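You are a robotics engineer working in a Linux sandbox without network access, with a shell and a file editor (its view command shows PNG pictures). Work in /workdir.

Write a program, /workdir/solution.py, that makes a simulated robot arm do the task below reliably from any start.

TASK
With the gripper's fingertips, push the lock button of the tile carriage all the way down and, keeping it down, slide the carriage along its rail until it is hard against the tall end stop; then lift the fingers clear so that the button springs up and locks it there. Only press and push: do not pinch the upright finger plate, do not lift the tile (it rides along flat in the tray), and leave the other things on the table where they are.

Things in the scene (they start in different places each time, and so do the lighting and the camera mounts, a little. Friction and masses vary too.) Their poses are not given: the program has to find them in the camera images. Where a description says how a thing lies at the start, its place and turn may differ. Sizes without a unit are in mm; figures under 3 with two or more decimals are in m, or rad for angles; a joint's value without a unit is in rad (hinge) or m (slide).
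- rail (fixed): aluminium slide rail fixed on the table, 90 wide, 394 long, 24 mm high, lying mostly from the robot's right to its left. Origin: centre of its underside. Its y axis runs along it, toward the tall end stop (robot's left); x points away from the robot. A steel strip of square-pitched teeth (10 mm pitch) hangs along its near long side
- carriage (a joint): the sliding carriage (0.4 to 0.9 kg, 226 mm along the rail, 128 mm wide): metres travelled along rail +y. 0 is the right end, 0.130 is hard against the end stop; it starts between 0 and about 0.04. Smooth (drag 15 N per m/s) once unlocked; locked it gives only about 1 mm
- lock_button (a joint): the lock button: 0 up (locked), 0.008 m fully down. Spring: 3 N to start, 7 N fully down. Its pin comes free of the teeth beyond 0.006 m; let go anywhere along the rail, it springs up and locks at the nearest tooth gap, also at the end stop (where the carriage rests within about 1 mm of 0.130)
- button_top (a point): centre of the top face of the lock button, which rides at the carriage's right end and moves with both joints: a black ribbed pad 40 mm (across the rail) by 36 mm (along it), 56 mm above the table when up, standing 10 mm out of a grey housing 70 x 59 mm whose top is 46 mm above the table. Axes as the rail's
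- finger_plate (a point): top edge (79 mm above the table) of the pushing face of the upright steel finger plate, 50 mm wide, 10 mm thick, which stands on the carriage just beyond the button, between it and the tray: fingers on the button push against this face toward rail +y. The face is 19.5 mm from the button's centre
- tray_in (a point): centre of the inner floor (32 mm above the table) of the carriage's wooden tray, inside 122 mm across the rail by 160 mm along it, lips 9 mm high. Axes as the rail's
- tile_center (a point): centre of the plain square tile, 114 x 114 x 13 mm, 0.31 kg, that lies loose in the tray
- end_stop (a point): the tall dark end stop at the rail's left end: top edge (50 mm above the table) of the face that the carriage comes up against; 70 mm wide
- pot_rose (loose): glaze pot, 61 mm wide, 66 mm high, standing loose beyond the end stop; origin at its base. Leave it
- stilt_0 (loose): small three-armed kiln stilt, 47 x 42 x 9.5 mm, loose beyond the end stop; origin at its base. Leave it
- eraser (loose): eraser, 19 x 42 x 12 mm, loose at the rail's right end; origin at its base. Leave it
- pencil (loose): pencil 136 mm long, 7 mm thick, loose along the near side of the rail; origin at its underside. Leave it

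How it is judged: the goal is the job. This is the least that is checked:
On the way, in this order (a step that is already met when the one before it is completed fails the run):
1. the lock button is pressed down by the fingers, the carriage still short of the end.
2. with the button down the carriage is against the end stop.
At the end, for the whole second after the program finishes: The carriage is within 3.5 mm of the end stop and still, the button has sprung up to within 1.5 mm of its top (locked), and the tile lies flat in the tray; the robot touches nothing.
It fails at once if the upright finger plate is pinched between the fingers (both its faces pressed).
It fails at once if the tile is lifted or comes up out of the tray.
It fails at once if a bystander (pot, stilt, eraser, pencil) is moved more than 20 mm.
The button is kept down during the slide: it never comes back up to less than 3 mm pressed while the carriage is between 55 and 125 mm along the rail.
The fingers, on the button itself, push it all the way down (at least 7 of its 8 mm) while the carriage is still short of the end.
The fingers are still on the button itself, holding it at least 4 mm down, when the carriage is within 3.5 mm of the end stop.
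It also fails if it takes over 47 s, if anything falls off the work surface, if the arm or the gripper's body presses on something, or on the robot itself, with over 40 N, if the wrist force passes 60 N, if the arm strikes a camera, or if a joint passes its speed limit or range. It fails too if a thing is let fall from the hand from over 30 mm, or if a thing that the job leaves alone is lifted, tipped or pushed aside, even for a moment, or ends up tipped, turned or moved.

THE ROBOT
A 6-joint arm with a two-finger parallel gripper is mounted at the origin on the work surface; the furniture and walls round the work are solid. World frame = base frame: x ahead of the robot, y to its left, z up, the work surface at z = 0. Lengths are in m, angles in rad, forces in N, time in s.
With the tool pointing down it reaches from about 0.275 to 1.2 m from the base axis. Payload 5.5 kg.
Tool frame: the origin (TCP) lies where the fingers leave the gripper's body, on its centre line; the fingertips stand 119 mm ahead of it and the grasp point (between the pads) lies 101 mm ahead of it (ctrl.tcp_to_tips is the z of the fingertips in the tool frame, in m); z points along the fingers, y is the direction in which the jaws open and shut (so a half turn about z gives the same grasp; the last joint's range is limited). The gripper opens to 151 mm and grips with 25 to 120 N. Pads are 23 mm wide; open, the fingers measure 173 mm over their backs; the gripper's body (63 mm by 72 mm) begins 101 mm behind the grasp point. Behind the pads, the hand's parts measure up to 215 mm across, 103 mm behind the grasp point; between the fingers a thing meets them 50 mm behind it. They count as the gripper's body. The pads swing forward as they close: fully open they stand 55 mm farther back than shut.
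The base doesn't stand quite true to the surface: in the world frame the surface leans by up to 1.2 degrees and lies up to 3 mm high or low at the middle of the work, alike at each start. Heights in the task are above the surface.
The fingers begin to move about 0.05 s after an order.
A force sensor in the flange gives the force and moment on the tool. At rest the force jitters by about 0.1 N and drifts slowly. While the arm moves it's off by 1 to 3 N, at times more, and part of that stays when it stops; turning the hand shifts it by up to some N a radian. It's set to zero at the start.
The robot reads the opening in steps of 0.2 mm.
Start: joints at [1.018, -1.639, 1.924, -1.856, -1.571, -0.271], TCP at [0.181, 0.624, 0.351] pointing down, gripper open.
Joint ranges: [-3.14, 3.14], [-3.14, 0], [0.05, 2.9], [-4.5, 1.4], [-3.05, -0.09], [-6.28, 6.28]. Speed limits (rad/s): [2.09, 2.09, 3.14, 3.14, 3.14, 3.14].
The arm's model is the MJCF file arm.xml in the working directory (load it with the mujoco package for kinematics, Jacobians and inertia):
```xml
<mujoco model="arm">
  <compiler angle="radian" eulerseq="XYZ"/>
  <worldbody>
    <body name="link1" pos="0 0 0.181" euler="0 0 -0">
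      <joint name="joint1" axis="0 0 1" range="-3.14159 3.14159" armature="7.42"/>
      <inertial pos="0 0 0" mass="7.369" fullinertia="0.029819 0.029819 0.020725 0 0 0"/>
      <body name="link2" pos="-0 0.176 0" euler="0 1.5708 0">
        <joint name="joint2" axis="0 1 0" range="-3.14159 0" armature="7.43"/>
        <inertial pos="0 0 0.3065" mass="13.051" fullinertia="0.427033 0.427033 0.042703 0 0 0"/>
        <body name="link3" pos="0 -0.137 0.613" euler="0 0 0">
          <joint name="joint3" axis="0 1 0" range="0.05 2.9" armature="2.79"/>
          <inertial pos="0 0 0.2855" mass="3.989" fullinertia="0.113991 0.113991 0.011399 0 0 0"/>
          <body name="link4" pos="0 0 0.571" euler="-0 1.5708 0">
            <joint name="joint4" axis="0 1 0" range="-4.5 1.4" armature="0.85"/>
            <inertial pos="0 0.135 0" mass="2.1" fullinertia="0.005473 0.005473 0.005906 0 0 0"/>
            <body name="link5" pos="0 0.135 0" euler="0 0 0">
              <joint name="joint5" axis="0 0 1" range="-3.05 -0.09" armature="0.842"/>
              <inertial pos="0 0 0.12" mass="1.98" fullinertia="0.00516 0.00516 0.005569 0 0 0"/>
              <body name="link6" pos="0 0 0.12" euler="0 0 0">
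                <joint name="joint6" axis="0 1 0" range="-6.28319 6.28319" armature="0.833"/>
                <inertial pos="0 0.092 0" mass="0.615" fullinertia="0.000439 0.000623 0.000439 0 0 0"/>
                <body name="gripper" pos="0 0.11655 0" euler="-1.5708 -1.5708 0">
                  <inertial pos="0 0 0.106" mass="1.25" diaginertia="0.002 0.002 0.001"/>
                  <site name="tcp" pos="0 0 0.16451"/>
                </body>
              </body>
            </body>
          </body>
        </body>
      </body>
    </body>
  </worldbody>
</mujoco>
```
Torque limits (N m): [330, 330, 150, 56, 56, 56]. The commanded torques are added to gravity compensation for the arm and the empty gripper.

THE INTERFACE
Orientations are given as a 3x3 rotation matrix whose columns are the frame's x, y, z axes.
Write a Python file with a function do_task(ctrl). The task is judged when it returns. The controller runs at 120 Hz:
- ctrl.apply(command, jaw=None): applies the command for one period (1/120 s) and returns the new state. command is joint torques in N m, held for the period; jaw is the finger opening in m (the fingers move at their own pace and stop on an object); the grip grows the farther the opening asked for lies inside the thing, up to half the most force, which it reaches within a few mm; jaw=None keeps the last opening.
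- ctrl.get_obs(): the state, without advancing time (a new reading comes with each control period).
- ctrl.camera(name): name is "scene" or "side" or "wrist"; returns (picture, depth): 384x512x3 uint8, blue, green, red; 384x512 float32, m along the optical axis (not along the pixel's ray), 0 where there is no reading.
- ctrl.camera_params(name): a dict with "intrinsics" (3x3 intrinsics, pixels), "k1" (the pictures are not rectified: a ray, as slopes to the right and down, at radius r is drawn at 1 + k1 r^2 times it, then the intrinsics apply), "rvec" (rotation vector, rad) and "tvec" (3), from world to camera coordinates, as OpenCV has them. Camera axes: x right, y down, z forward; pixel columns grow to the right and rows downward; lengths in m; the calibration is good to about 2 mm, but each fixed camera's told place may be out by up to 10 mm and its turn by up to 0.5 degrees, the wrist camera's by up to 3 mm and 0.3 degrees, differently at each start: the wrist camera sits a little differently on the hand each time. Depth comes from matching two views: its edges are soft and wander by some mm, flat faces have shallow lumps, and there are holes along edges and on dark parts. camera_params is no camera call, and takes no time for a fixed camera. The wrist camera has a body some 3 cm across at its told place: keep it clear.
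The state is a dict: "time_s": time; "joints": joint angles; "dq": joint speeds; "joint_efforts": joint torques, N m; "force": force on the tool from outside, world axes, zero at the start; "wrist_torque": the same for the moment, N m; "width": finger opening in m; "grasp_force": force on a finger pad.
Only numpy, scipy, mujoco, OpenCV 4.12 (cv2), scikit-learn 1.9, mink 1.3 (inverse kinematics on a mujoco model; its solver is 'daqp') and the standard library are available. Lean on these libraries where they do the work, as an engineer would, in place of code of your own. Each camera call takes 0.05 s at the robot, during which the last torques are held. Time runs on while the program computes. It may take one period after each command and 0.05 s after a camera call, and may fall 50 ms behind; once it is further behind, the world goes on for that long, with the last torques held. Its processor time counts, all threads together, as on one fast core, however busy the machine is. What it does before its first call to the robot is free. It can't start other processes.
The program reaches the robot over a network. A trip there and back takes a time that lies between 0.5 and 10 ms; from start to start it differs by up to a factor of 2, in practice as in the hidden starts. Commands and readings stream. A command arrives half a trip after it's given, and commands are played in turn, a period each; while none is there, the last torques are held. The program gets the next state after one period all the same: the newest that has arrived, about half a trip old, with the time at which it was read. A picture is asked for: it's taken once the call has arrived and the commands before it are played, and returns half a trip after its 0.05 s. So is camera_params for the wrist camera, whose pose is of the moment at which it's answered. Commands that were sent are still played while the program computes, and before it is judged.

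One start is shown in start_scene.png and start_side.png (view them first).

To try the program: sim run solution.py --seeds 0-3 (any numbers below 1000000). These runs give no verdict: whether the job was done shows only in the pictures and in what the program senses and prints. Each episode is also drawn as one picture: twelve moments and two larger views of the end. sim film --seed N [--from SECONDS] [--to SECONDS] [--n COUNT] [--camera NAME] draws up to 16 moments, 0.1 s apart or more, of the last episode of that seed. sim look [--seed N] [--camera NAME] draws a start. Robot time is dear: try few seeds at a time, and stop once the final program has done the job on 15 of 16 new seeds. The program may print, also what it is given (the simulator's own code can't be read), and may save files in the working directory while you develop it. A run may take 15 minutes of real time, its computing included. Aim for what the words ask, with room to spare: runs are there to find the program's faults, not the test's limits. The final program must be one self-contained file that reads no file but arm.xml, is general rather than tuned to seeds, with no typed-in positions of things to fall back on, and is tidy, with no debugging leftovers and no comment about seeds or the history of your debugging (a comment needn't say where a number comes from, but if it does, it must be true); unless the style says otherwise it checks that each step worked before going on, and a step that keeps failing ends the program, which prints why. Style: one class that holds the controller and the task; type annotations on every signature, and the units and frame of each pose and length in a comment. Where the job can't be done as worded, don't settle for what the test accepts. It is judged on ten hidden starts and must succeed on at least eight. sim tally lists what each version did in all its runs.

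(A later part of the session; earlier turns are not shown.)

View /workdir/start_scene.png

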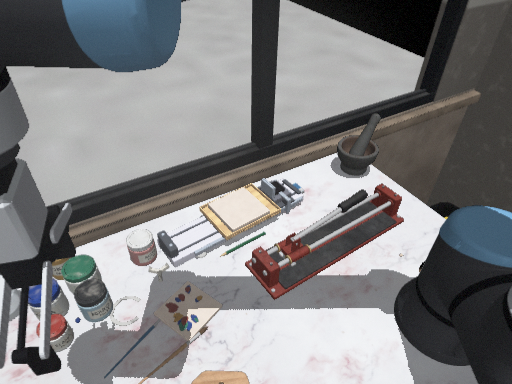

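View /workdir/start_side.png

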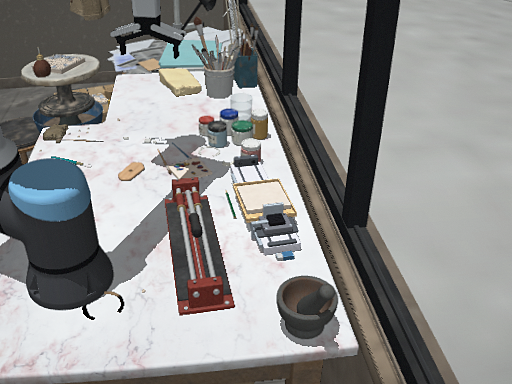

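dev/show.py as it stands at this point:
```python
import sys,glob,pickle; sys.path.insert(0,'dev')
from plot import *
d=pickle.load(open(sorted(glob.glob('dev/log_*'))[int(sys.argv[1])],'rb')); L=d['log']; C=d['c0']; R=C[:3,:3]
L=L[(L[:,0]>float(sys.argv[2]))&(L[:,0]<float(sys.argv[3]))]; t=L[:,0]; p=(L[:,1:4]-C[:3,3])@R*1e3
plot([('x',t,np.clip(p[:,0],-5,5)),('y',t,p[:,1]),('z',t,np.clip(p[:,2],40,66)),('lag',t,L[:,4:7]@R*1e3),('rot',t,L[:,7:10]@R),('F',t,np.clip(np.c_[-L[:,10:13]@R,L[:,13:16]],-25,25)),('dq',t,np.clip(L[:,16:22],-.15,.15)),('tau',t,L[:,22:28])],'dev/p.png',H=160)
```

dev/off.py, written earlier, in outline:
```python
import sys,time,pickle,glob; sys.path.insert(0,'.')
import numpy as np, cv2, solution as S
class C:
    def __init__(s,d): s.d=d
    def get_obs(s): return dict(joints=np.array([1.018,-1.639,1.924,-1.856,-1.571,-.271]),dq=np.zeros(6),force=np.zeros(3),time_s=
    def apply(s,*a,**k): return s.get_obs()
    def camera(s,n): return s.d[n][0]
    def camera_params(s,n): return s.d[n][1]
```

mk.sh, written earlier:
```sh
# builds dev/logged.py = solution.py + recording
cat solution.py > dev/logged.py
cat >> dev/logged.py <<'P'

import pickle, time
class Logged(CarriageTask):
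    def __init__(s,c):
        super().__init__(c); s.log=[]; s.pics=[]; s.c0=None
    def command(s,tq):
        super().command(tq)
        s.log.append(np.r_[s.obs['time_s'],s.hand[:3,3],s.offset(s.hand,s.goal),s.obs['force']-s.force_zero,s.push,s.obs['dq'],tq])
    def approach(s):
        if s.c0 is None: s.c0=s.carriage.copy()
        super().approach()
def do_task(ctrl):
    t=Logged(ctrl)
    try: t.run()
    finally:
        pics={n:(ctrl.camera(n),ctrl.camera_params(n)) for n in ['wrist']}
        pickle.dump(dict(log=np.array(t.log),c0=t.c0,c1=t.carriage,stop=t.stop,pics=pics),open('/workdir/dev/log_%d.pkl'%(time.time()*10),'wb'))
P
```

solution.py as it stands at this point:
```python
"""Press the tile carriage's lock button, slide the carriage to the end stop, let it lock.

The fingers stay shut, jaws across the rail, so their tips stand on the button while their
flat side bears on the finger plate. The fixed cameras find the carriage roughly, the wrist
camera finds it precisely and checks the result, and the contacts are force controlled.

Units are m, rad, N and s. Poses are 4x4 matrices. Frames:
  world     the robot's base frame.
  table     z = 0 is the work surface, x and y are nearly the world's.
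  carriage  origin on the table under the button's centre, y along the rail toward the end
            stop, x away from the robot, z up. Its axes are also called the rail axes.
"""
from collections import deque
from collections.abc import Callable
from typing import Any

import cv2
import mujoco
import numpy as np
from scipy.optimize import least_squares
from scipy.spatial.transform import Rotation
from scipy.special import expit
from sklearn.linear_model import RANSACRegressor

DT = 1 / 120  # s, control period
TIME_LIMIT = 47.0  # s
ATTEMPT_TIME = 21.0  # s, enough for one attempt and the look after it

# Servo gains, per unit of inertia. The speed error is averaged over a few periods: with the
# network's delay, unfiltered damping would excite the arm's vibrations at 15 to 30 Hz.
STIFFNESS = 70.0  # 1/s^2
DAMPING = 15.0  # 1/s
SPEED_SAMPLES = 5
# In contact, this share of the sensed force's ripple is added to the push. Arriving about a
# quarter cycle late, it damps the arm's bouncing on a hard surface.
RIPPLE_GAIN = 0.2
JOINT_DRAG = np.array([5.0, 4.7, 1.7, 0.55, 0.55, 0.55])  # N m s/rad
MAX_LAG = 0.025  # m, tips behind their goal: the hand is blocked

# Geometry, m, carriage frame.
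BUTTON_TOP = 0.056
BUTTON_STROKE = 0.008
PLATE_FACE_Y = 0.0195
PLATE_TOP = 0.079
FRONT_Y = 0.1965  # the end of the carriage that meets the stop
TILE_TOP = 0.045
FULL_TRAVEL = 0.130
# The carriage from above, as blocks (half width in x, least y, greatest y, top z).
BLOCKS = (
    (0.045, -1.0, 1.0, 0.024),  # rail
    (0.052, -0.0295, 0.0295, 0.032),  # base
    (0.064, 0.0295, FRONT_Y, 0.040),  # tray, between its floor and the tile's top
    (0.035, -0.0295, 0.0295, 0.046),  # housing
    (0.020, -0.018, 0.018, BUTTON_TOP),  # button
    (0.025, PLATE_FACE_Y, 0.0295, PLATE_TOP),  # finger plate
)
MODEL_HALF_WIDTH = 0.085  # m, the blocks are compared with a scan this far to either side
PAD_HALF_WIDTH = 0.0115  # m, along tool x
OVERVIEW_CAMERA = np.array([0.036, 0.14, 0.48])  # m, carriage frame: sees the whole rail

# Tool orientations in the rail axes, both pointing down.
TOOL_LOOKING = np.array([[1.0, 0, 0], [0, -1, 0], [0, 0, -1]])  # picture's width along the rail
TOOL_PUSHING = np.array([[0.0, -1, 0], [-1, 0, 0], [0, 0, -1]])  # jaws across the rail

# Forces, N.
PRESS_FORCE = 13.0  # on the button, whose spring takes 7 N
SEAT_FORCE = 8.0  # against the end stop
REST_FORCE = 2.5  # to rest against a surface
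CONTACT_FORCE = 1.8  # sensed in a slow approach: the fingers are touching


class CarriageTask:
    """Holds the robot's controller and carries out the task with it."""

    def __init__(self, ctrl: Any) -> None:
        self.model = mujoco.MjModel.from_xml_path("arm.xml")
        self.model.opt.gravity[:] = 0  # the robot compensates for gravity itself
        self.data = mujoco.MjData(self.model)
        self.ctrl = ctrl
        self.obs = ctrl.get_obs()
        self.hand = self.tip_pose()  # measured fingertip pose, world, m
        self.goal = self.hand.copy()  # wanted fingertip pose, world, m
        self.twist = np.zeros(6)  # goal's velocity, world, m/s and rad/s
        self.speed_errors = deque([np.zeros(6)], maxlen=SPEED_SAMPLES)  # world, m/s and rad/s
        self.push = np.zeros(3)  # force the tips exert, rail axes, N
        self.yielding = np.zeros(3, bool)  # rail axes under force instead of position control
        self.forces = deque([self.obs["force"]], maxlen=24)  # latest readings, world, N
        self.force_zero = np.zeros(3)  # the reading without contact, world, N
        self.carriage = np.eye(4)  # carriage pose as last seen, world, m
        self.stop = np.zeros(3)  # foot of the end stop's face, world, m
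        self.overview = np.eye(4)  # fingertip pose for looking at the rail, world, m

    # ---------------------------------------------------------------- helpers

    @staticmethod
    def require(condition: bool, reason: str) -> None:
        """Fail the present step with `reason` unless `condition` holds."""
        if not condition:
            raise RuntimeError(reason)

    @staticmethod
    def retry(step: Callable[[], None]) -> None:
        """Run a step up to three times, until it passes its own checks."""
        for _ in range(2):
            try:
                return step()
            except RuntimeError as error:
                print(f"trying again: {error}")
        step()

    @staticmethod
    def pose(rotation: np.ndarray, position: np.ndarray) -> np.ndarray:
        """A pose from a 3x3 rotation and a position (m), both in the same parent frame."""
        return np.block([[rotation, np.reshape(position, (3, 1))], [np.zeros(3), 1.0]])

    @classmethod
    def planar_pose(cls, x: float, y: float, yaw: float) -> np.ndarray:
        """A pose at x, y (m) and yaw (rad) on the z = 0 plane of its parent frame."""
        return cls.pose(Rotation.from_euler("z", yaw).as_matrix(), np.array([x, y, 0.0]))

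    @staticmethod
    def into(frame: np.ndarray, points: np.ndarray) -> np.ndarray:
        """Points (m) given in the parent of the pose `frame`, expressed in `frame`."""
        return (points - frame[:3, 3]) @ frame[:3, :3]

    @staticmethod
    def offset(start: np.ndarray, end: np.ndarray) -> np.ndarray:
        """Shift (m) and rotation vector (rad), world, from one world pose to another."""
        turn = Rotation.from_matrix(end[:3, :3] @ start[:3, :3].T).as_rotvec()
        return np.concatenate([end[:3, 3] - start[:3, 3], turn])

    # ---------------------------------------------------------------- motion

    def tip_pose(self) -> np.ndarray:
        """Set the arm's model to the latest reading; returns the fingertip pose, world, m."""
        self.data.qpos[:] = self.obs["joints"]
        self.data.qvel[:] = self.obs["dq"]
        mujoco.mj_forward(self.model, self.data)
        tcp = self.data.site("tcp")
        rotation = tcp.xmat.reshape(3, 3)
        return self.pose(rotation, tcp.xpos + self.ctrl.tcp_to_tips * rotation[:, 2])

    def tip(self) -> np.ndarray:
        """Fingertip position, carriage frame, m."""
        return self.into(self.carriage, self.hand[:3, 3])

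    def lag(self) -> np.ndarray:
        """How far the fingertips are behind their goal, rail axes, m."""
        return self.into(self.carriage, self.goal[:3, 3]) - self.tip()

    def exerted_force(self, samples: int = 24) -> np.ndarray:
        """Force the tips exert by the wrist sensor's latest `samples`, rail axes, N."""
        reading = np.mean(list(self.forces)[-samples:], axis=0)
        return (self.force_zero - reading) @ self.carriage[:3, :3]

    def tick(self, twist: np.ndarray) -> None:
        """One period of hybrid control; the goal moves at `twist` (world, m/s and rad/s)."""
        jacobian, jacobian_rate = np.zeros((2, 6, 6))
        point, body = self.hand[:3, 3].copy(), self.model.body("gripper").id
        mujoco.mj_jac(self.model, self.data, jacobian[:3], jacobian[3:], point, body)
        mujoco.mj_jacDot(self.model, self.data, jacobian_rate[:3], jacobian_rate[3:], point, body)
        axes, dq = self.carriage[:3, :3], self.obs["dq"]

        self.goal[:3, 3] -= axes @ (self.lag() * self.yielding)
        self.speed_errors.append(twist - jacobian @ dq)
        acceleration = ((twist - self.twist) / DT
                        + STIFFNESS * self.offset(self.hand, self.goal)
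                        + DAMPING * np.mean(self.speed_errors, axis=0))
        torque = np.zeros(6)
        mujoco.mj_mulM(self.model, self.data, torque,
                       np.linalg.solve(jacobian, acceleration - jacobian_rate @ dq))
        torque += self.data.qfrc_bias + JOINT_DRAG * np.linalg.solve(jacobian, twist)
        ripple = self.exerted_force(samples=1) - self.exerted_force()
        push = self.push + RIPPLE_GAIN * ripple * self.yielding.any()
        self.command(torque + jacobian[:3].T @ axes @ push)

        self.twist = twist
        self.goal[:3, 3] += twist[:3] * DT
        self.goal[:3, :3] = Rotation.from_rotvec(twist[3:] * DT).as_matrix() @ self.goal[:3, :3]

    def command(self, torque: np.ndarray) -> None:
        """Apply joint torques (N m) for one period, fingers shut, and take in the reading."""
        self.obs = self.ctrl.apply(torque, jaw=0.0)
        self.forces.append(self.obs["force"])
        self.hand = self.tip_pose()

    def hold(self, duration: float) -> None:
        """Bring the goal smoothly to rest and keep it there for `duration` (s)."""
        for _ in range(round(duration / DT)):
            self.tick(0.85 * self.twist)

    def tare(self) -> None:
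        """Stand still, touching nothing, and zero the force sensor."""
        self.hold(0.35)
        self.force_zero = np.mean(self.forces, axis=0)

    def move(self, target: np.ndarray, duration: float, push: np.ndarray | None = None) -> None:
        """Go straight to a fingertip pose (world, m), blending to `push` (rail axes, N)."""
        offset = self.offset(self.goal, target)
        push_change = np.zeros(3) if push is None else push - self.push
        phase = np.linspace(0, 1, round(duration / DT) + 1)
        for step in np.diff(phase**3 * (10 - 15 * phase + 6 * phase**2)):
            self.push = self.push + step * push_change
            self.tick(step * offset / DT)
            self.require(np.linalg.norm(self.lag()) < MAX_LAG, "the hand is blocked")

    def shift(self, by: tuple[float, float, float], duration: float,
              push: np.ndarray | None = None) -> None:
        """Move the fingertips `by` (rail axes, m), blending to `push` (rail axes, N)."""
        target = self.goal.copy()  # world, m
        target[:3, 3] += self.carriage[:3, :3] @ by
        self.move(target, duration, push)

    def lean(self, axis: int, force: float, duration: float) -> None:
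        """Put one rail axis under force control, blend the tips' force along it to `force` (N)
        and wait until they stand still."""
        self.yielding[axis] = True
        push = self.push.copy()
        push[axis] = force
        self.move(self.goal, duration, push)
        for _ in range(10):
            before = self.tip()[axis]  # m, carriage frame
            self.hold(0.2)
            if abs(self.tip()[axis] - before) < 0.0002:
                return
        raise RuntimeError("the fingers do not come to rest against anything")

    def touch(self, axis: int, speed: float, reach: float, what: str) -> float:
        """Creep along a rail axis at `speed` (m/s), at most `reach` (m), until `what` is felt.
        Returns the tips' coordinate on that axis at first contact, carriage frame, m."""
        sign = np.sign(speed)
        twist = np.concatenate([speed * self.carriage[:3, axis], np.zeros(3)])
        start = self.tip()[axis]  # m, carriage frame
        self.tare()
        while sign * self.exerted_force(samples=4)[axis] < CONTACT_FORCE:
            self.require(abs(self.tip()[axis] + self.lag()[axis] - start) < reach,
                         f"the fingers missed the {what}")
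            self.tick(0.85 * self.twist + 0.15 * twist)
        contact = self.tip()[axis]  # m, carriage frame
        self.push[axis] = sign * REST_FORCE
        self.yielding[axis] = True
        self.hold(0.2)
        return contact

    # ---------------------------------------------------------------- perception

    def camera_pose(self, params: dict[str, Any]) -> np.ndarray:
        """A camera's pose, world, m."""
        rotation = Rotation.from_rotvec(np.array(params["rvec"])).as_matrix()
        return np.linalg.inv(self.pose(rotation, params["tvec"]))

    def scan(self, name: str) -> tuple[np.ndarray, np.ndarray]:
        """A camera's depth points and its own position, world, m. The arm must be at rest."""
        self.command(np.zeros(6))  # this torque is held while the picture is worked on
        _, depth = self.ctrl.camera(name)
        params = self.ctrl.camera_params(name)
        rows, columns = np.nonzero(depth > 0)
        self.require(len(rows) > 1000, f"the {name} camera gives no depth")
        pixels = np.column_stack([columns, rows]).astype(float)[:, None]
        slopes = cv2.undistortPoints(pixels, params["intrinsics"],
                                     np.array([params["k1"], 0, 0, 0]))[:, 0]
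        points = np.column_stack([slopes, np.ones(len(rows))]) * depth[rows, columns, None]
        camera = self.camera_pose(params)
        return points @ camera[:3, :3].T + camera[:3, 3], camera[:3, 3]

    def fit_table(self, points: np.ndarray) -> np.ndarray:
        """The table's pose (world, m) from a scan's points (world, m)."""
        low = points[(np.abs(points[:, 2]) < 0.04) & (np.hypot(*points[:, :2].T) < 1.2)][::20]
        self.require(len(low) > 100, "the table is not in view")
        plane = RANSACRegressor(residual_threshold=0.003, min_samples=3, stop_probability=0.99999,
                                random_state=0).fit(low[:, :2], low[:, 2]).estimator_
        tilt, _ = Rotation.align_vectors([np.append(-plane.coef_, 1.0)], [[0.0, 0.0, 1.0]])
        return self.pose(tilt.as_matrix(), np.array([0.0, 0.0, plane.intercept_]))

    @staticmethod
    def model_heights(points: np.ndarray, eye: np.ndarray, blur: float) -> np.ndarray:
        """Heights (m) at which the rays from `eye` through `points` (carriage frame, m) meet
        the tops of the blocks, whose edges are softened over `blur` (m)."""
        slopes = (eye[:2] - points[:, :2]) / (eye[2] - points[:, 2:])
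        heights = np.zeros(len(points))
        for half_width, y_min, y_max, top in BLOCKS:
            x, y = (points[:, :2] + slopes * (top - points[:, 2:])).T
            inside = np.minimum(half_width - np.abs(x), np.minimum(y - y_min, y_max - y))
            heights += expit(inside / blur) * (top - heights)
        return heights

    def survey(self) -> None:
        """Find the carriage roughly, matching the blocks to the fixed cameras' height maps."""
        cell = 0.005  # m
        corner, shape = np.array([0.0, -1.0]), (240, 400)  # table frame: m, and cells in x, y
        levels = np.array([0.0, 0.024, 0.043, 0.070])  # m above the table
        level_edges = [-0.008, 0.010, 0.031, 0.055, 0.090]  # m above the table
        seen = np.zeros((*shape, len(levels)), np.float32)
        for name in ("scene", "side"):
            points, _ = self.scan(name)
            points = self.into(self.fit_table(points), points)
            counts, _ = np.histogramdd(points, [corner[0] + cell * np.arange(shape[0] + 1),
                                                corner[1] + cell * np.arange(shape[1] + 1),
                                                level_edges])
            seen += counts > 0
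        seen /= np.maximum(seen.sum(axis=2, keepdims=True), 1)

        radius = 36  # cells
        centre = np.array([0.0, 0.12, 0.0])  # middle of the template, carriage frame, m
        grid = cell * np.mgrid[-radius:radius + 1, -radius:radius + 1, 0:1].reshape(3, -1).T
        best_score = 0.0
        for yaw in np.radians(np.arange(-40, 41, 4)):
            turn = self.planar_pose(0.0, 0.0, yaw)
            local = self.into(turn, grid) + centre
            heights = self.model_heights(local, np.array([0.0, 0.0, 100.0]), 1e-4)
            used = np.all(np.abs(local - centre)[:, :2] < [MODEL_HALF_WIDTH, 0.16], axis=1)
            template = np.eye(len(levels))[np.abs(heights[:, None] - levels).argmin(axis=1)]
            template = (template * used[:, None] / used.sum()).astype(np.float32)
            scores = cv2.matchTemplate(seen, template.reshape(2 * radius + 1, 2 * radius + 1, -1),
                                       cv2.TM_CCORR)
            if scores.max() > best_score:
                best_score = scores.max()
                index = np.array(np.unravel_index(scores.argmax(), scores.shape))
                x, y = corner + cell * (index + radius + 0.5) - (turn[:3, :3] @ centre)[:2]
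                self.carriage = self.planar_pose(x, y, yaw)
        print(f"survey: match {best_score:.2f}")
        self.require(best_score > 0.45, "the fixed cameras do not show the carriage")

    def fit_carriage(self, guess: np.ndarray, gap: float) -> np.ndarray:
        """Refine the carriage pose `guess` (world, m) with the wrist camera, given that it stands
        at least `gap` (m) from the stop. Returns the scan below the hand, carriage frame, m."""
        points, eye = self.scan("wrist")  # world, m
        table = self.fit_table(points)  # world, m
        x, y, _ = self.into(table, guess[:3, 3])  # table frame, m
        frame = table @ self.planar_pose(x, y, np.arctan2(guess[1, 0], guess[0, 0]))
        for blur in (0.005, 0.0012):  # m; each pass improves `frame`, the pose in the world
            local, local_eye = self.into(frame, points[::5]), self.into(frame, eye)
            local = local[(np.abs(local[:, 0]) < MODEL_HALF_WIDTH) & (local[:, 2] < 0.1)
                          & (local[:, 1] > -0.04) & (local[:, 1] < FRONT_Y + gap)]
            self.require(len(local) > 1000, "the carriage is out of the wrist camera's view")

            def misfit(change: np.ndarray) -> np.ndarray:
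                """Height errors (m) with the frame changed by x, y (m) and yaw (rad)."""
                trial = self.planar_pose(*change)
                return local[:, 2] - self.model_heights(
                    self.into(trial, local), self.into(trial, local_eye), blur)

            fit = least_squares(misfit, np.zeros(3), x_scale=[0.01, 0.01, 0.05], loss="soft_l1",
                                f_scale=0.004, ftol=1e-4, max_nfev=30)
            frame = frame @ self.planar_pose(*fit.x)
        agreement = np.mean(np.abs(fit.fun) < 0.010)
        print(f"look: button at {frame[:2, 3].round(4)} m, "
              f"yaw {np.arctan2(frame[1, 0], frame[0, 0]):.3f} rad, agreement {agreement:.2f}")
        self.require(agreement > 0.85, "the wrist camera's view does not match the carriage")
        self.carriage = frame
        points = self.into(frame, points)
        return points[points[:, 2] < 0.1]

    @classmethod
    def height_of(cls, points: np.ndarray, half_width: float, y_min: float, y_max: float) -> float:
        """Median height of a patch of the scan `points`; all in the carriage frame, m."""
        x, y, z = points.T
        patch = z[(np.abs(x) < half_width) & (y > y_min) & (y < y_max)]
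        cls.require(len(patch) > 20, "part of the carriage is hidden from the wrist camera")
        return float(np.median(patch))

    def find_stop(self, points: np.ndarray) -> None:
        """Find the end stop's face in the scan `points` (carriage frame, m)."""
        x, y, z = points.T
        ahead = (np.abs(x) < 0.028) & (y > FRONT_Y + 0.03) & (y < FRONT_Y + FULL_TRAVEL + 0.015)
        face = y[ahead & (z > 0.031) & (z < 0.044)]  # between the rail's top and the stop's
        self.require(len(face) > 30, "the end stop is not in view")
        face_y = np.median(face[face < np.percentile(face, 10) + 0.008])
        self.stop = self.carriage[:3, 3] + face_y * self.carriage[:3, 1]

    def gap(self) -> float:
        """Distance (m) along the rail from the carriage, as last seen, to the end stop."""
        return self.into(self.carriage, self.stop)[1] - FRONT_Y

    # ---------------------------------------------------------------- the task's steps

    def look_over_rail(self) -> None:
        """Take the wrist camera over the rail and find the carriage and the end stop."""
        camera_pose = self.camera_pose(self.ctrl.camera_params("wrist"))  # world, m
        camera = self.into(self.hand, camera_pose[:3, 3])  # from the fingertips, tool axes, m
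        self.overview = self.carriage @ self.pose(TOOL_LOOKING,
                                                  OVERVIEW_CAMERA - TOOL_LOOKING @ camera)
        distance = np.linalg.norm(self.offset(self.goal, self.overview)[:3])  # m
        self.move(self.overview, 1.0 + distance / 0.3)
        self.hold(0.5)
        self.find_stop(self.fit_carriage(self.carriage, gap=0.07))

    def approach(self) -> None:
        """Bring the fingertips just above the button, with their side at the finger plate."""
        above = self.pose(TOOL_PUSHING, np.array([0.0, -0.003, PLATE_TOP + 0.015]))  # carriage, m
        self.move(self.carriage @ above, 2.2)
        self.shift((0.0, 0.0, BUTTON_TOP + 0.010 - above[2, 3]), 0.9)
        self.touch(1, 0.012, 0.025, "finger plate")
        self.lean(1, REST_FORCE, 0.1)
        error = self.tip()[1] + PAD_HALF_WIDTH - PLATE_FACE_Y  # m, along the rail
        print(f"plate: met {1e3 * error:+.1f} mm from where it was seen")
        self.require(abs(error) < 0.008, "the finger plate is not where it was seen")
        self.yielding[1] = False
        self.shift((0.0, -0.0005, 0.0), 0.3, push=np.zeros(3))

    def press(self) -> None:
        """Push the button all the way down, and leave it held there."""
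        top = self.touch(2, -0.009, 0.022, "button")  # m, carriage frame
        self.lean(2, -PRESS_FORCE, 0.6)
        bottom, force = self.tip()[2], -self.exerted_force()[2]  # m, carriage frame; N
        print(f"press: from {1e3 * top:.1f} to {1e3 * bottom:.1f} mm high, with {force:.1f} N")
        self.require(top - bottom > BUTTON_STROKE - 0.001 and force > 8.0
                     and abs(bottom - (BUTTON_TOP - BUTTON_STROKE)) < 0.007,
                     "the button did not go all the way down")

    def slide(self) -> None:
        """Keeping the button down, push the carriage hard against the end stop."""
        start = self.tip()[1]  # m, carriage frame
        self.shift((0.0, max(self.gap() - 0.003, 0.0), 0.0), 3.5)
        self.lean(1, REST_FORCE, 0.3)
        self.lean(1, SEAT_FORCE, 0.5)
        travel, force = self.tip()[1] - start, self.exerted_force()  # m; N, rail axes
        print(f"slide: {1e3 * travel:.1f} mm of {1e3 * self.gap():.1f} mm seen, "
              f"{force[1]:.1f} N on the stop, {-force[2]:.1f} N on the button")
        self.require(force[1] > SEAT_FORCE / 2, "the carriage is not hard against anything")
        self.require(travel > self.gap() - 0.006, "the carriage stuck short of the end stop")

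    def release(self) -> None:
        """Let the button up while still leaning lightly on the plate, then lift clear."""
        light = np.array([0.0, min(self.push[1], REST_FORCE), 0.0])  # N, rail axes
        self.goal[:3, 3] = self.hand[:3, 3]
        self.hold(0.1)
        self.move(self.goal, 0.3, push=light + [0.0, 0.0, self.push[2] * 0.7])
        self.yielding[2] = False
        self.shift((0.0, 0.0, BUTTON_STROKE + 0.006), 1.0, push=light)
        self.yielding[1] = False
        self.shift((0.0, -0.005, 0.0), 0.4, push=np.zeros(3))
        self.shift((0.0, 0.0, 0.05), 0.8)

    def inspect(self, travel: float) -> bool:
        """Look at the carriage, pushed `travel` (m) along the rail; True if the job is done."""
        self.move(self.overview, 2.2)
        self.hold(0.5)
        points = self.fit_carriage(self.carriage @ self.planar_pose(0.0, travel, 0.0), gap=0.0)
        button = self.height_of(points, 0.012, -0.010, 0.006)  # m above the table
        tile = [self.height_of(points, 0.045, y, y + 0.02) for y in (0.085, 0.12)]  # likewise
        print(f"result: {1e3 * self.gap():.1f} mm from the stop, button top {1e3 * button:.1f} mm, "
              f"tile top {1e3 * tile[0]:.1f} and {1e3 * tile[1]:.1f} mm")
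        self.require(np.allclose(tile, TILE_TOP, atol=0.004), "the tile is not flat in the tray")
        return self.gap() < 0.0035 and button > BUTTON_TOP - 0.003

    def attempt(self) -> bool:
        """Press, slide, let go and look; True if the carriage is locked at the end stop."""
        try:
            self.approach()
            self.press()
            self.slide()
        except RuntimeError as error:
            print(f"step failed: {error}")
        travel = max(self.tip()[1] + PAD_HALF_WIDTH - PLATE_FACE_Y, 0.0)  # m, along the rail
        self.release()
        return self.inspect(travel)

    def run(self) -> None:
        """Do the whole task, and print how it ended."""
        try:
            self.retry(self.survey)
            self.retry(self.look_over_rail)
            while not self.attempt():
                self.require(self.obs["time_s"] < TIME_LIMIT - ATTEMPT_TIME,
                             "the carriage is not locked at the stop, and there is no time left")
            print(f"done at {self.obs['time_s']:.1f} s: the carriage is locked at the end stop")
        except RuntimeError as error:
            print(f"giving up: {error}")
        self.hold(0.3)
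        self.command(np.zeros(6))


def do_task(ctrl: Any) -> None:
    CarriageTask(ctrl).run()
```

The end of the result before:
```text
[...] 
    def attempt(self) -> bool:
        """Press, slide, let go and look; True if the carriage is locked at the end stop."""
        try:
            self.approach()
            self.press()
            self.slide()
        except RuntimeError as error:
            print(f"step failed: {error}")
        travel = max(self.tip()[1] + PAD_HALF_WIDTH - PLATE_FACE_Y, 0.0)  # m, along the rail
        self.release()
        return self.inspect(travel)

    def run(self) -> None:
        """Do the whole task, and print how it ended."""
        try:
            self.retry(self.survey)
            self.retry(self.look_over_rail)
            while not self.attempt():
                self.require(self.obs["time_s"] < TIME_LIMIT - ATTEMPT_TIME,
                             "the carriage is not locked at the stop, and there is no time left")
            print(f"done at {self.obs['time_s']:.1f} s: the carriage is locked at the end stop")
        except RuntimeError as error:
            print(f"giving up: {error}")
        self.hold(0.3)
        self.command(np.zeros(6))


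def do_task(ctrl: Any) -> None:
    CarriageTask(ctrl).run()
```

```bash
cd /workdir; sim run solution.py --seeds 100-103
```

```text
seed 100: ran (23.95 s, 0.69 s of it while the program computed)
  peaks (forces smoothed over 0.04 s; joint_speed as a share of its limit): {'wrist_N': 18.86, 'joint_speed': 0.41}
  printed:
    survey: match 0.79
    look: button at [0.4402 0.1036] m, yaw -0.135 rad, agreement 0.97
    plate: met +4.1 mm from where it was seen
    press: from 56.1 to 48.1 mm high, with 14.3 N
    slide: 89.3 mm of 96.3 mm seen, 7.8 N on the stop, 13.9 N on the button
    step failed: the carriage stuck short of the end stop
    look: button at [0.4527 0.1971] m, yaw -0.145 rad, agreement 0.98
    result: 1.9 mm from the stop, button top 56.5 mm, tile top 44.8 and 45.1 mm
    done at 22.1 s: the carriage is locked at the end stop
seed 101: ran (23.74 s, 0.62 s of it while the program computed)
  peaks (forces smoothed over 0.04 s; joint_speed as a share of its limit): {'wrist_N': 16.96, 'joint_speed': 0.41}
  printed:
    survey: match 0.77
    look: button at [0.4785 0.0727] m, yaw 0.037 rad, agreement 0.96
    plate: met -1.5 mm from where it was seen
    press: from 54.1 to 46.2 mm high, with 14.7 N
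    slide: 118.9 mm of 119.5 mm seen, 8.0 N on the stop, 12.1 N on the button
    look: button at [0.4744 0.1913] m, yaw 0.031 rad, agreement 0.97
    result: 0.9 mm from the stop, button top 56.1 mm, tile top 44.9 and 44.8 mm
    done at 22.0 s: the carriage is locked at the end stop
seed 102: ran (23.87 s, 0.6 s of it while the program computed)
  peaks (forces smoothed over 0.04 s; joint_speed as a share of its limit): {'wrist_N': 20.13, 'joint_speed': 0.41}
  printed:
    survey: match 0.79
    look: button at [0.4476 0.098 ] m, yaw -0.056 rad, agreement 0.97
    plate: met +3.3 mm from where it was seen
    press: from 55.1 to 47.1 mm high, with 13.8 N
    slide: 99.2 mm of 103.4 mm seen, 8.2 N on the stop, 13.8 N on the button
    look: button at [0.4529 0.2015] m, yaw -0.062 rad, agreement 0.97
    result: -0.3 mm from the stop, button top 55.5 mm, tile top 44.5 and 44.7 mm
    done at 22.1 s: the carriage is locked at the end stop
seed 103: ran (24.49 s, 0.59 s of it while the program computed)
  peaks (forces smoothed over 0.04 s; joint_speed as a share of its limit): {'wrist_N': 16.4, 'joint_speed': 0.42}
  printed:
    survey: match 0.72
    look: button at [ 0.4922 -0.0163] m, yaw 0.109 rad, agreement 0.97
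    plate: met -0.2 mm from where it was seen
    press: from 52.5 to 44.6 mm high, with 13.2 N
    slide: 98.9 mm of 98.8 mm seen, 8.3 N on the stop, 13.4 N on the button
    look: button at [0.4814 0.082 ] m, yaw 0.104 rad, agreement 0.97
    result: -0.1 mm from the stop, button top 55.6 mm, tile top 44.4 and 44.7 mm
    done at 22.7 s: the carriage is locked at the end stop
seed 100 drawn, picture: /workdir/pics/film_14_100.png
seed 101 drawn, picture: /workdir/pics/film_14_101.png
seed 102 drawn, picture: /workdir/pics/film_14_102.png
seed 103 drawn, picture: /workdir/pics/film_14_103.png
4 run
```

```bash
cd /workdir; sim film --seed 100 --from 7.2 --to 10.2 --n 4 --camera wrist; python - <<'E'
s=open('dev/mk.sh').read()
s=s.replace("    def approach(s):","""    def scan(s,n):
        r=super().scan(n)
        if n=='wrist': s.pics.append(((s.ctrl.camera(n),s.ctrl.camera_params(n)),r))
        return r
    def approach(s):""").replace("pics=pics)","pics=pics,looks=t.pics)")
open('dev/mk.sh','w').write(s)
E
sh dev/mk.sh; sim run dev/logged.py --seeds 100;  python dev/show.py -1 6.5 13; python - <<'E'
import sys; sys.path.insert(0,'dev')
from off import *
d=pickle.load(open(sorted(glob.glob('dev/log_*'))[-1],'rb')); t=S.CarriageTask(C(None)); ims=[]
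for c,l in zip((d['c0'],d['c1']),d['looks']):
    t.carriage=c; t.stop=d['stop']; (img,_),p=l[0]; ims.append(draw(t,img,p)[50:530,100:1400])
cv2.imwrite('dev/w.png',np.vstack(ims))
E
```

View /workdir/dev/w.png

View /workdir/dev/p.png

```text
picture: /workdir/pics/part_3_100.png
seed 100: ran (24.07 s, 0.63 s of it while the program computed)
  peaks (forces smoothed over 0.04 s; joint_speed as a share of its limit): {'wrist_N': 18.82, 'joint_speed': 0.41}
  printed:
    survey: match 0.79
    look: button at [0.4402 0.1036] m, yaw -0.135 rad, agreement 0.97
    plate: met +4.1 mm from where it was seen
    press: from 56.0 to 48.1 mm high, with 14.3 N
    slide: 89.2 mm of 96.3 mm seen, 7.7 N on the stop, 14.0 N on the button
    step failed: the carriage stuck short of the end stop
    look: button at [0.4529 0.1971] m, yaw -0.143 rad, agreement 0.98
    result: 2.0 mm from the stop, button top 56.5 mm, tile top 45.0 and 45.0 mm
    done at 22.2 s: the carriage is locked at the end stop
seed 100 drawn, picture: /workdir/pics/film_15_100.png
1 run
```

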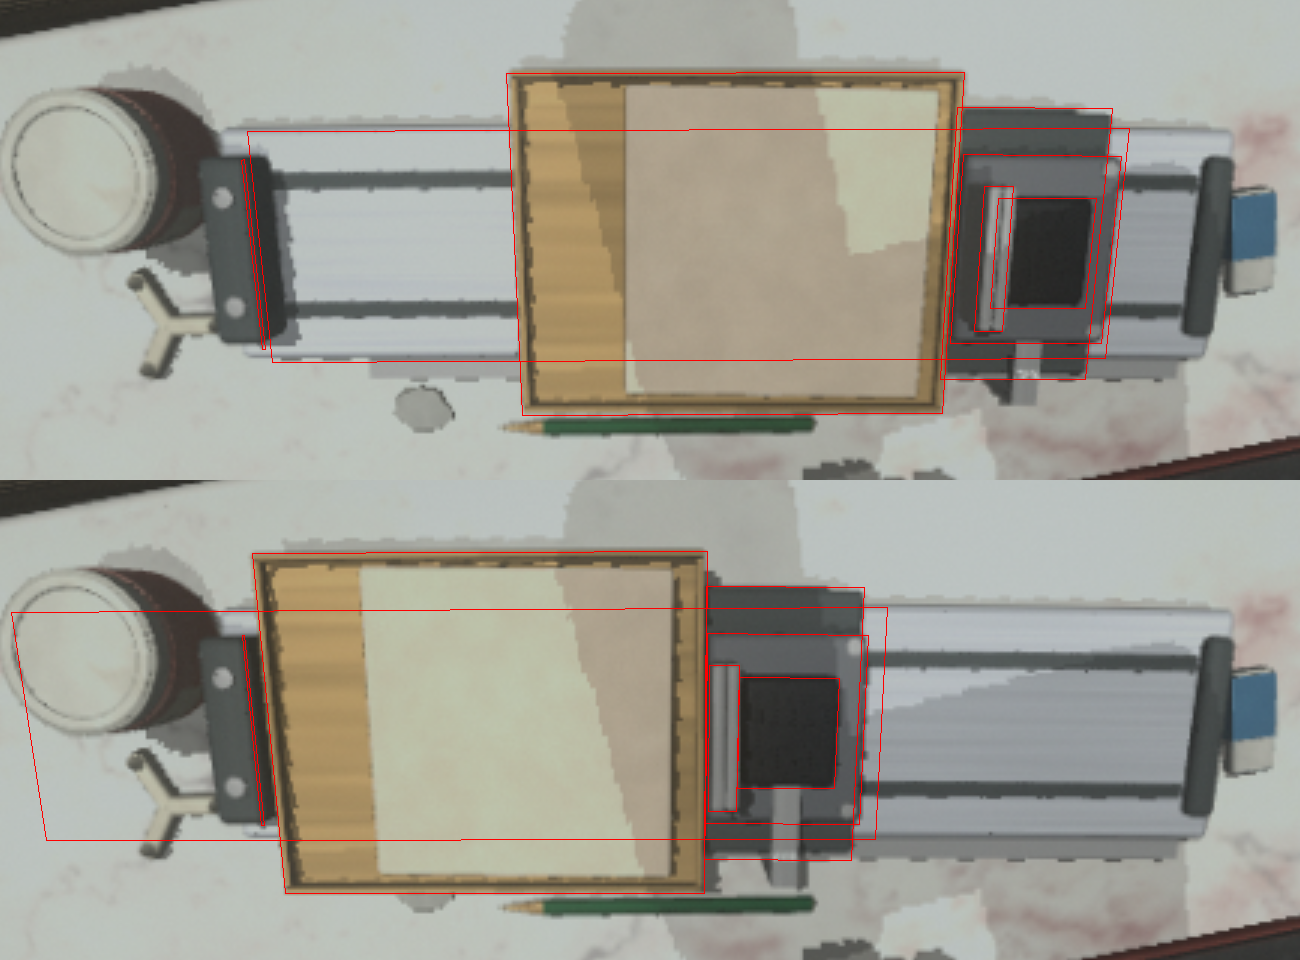

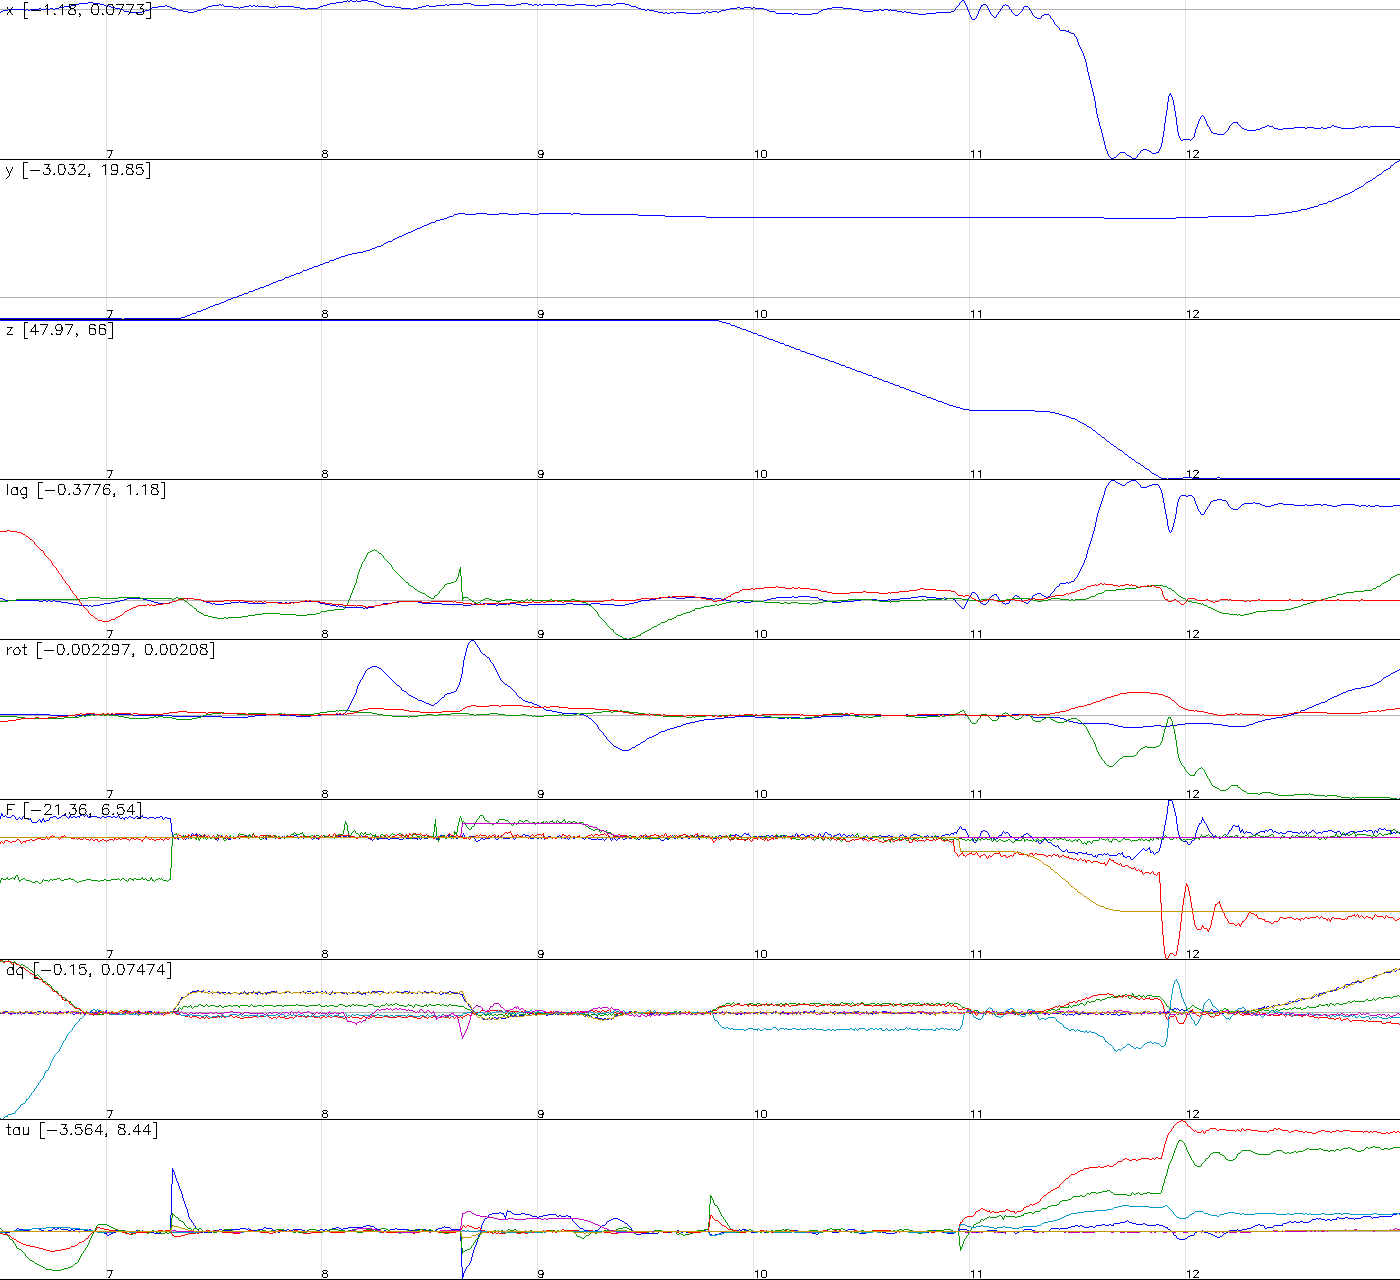

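```bash
cd /workdir; python - <<'E'
s=open('solution.py').read()
def rep(a,b):
    global s
    assert s.count(a)==1,(s.count(a),a); s=s.replace(a,b)
def between(a,b,new):
    global s
    i=s.index(a); j=s.index(b,i); s=s[:i]+new+s[j:]
between("The fingers stay shut","Units are",'''The fingers stay shut, jaws across the rail. Their tips press the button and carry the carriage
along with it; should they slip, their flat side meets the finger plate and pushes on that.
The fixed cameras find the carriage roughly, the wrist camera finds it precisely and checks the
result, and the contacts are force controlled.

''')
rep("PLATE_FACE_Y = 0.0195\n","")
rep("(0.025, PLATE_FACE_Y, 0.0295","(0.025, 0.0195, 0.0295")
rep("PAD_HALF_WIDTH = 0.0115  # m, along tool x\n","# Fingertips before the press, m, carriage frame: higher than the plate and 10 mm short of it.\nHOVER = np.array([0.0, -0.002, PLATE_TOP + 0.010])\n")
rep("MAX_LAG = 0.025","MAX_LAG = 0.020")
between("    def touch(","    # ---------------------------------------------------------------- perception",'''    def feel_down(self, lowest: float) -> float:
        """Creep down until the tips touch something, and rest on it. Returns the height of
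        first contact, which must be above `lowest`; both in the carriage frame, m."""
        twist = np.concatenate([-0.010 * self.carriage[:3, 2], np.zeros(3)])  # world, m/s
        self.tare()
        while -self.exerted_force(samples=4)[2] < CONTACT_FORCE:
            self.require(self.tip()[2] + self.lag()[2] > lowest, "the fingers touched nothing")
            self.tick(0.85 * self.twist + 0.15 * twist)
        contact = self.tip()[2]  # m, carriage frame
        self.push[2] = -REST_FORCE
        self.yielding[2] = True
        self.hold(0.2)
        return contact

''')
between("    def approach(","    def slide(",'''    def press(self) -> None:
        """Push the button all the way down, and leave it held there."""
        tolerance = 0.008  # m, between a height as seen and as felt
        self.move(self.carriage @ self.pose(TOOL_PUSHING, HOVER), 2.2)
        top = self.feel_down(BUTTON_TOP - tolerance)  # m, carriage frame
        self.require(top < BUTTON_TOP + tolerance, "the fingers met something above the button")
        self.lean(2, -PRESS_FORCE, 0.8)
        bottom, force = self.tip()[2], -self.exerted_force()[2]  # m, carriage frame; N
        print(f"press: from {1e3 * top:.1f} to {1e3 * bottom:.1f} mm high, with {force:.1f} N")
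        self.require(top - bottom > BUTTON_STROKE - 0.001 and force > 8.0,
                     "the button did not go all the way down")

''')
rep("travel > self.gap() - 0.006","travel > self.gap() - 0.005")
between("    def release(","    def inspect(",'''    def release(self) -> None:
        """Let the button up while still urging the carriage forward, then lift clear."""
        urge = 0.003 * self.yielding[1]  # m along the rail: about 1 N at the servo's stiffness
        self.goal[:3, 3] = self.hand[:3, 3]
        self.hold(0.1)
        self.yielding[1] = False
        self.shift((0.0, urge, 0.0), 0.5, push=np.array([0.0, 0.0, 0.7 * self.push[2]]))
        self.yielding[2] = False
        self.shift((0.0, 0.0, BUTTON_STROKE + 0.006), 1.2, push=np.zeros(3))
        self.shift((0.0, -2 * urge, 0.0), 0.4)
        self.shift((0.0, 0.0, 0.05), 0.8)

''')
rep("            self.approach()\n","")
rep("max(self.tip()[1] + PAD_HALF_WIDTH - PLATE_FACE_Y, 0.0)","max(self.tip()[1] - HOVER[1], 0.0)")
open('solution.py','w').write(s)
s=open('dev/mk.sh').read().replace("def approach(s)","def press(s)").replace("super().approach()","super().press()")
open('dev/mk.sh','w').write(s)
E
awk 'length>100' solution.py; sh dev/mk.sh; sim run dev/logged.py --seeds 100,1;  python dev/show.py -1 6 22
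```

View /workdir/dev/p.png

```text
seed 100: ran (32.72 s, 0.63 s of it while the program computed)
  peaks (forces smoothed over 0.04 s; joint_speed as a share of its limit): {'wrist_N': 15.97, 'joint_speed': 0.35}
  printed:
    survey: match 0.78
    look: button at [0.4403 0.1038] m, yaw -0.136 rad, agreement 0.97
    press: from 50.0 to 47.9 mm high, with 12.7 N
    step failed: the button did not go all the way down
    look: button at [0.4402 0.1042] m, yaw -0.135 rad, agreement 0.98
    result: 95.4 mm from the stop, button top 50.3 mm, tile top 45.3 and 44.8 mm
    press: from 50.0 to 47.8 mm high, with 12.4 N
    step failed: the button did not go all the way down
    look: button at [0.4406 0.1086] m, yaw -0.139 rad, agreement 0.97
    result: 91.0 mm from the stop, button top 56.1 mm, tile top 45.2 and 45.1 mm
    giving up: the carriage is not locked at the stop, and there is no time left
seed 1: ran (23.18 s, 0.47 s of it while the program computed)
  peaks (forces smoothed over 0.04 s; joint_speed as a share of its limit): {'wrist_N': 17.53, 'joint_speed': 0.43}
  printed:
    survey: match 0.77
    look: button at [0.4768 0.1355] m, yaw 0.140 rad, agreement 0.96
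    press: from 56.5 to 48.6 mm high, with 12.4 N
    slide: 121.0 mm of 121.3 mm seen, 8.2 N on the stop, 11.9 N on the button
    look: button at [0.4604 0.2536] m, yaw 0.136 rad, agreement 0.98
    result: 2.2 mm from the stop, button top 56.2 mm, tile top 45.2 and 45.0 mm
    done at 21.4 s: the carriage is locked at the end stop
seed 1 drawn, picture: /workdir/pics/film_17_1.png
seed 100 drawn, picture: /workdir/pics/film_17_100.png
2 run
```

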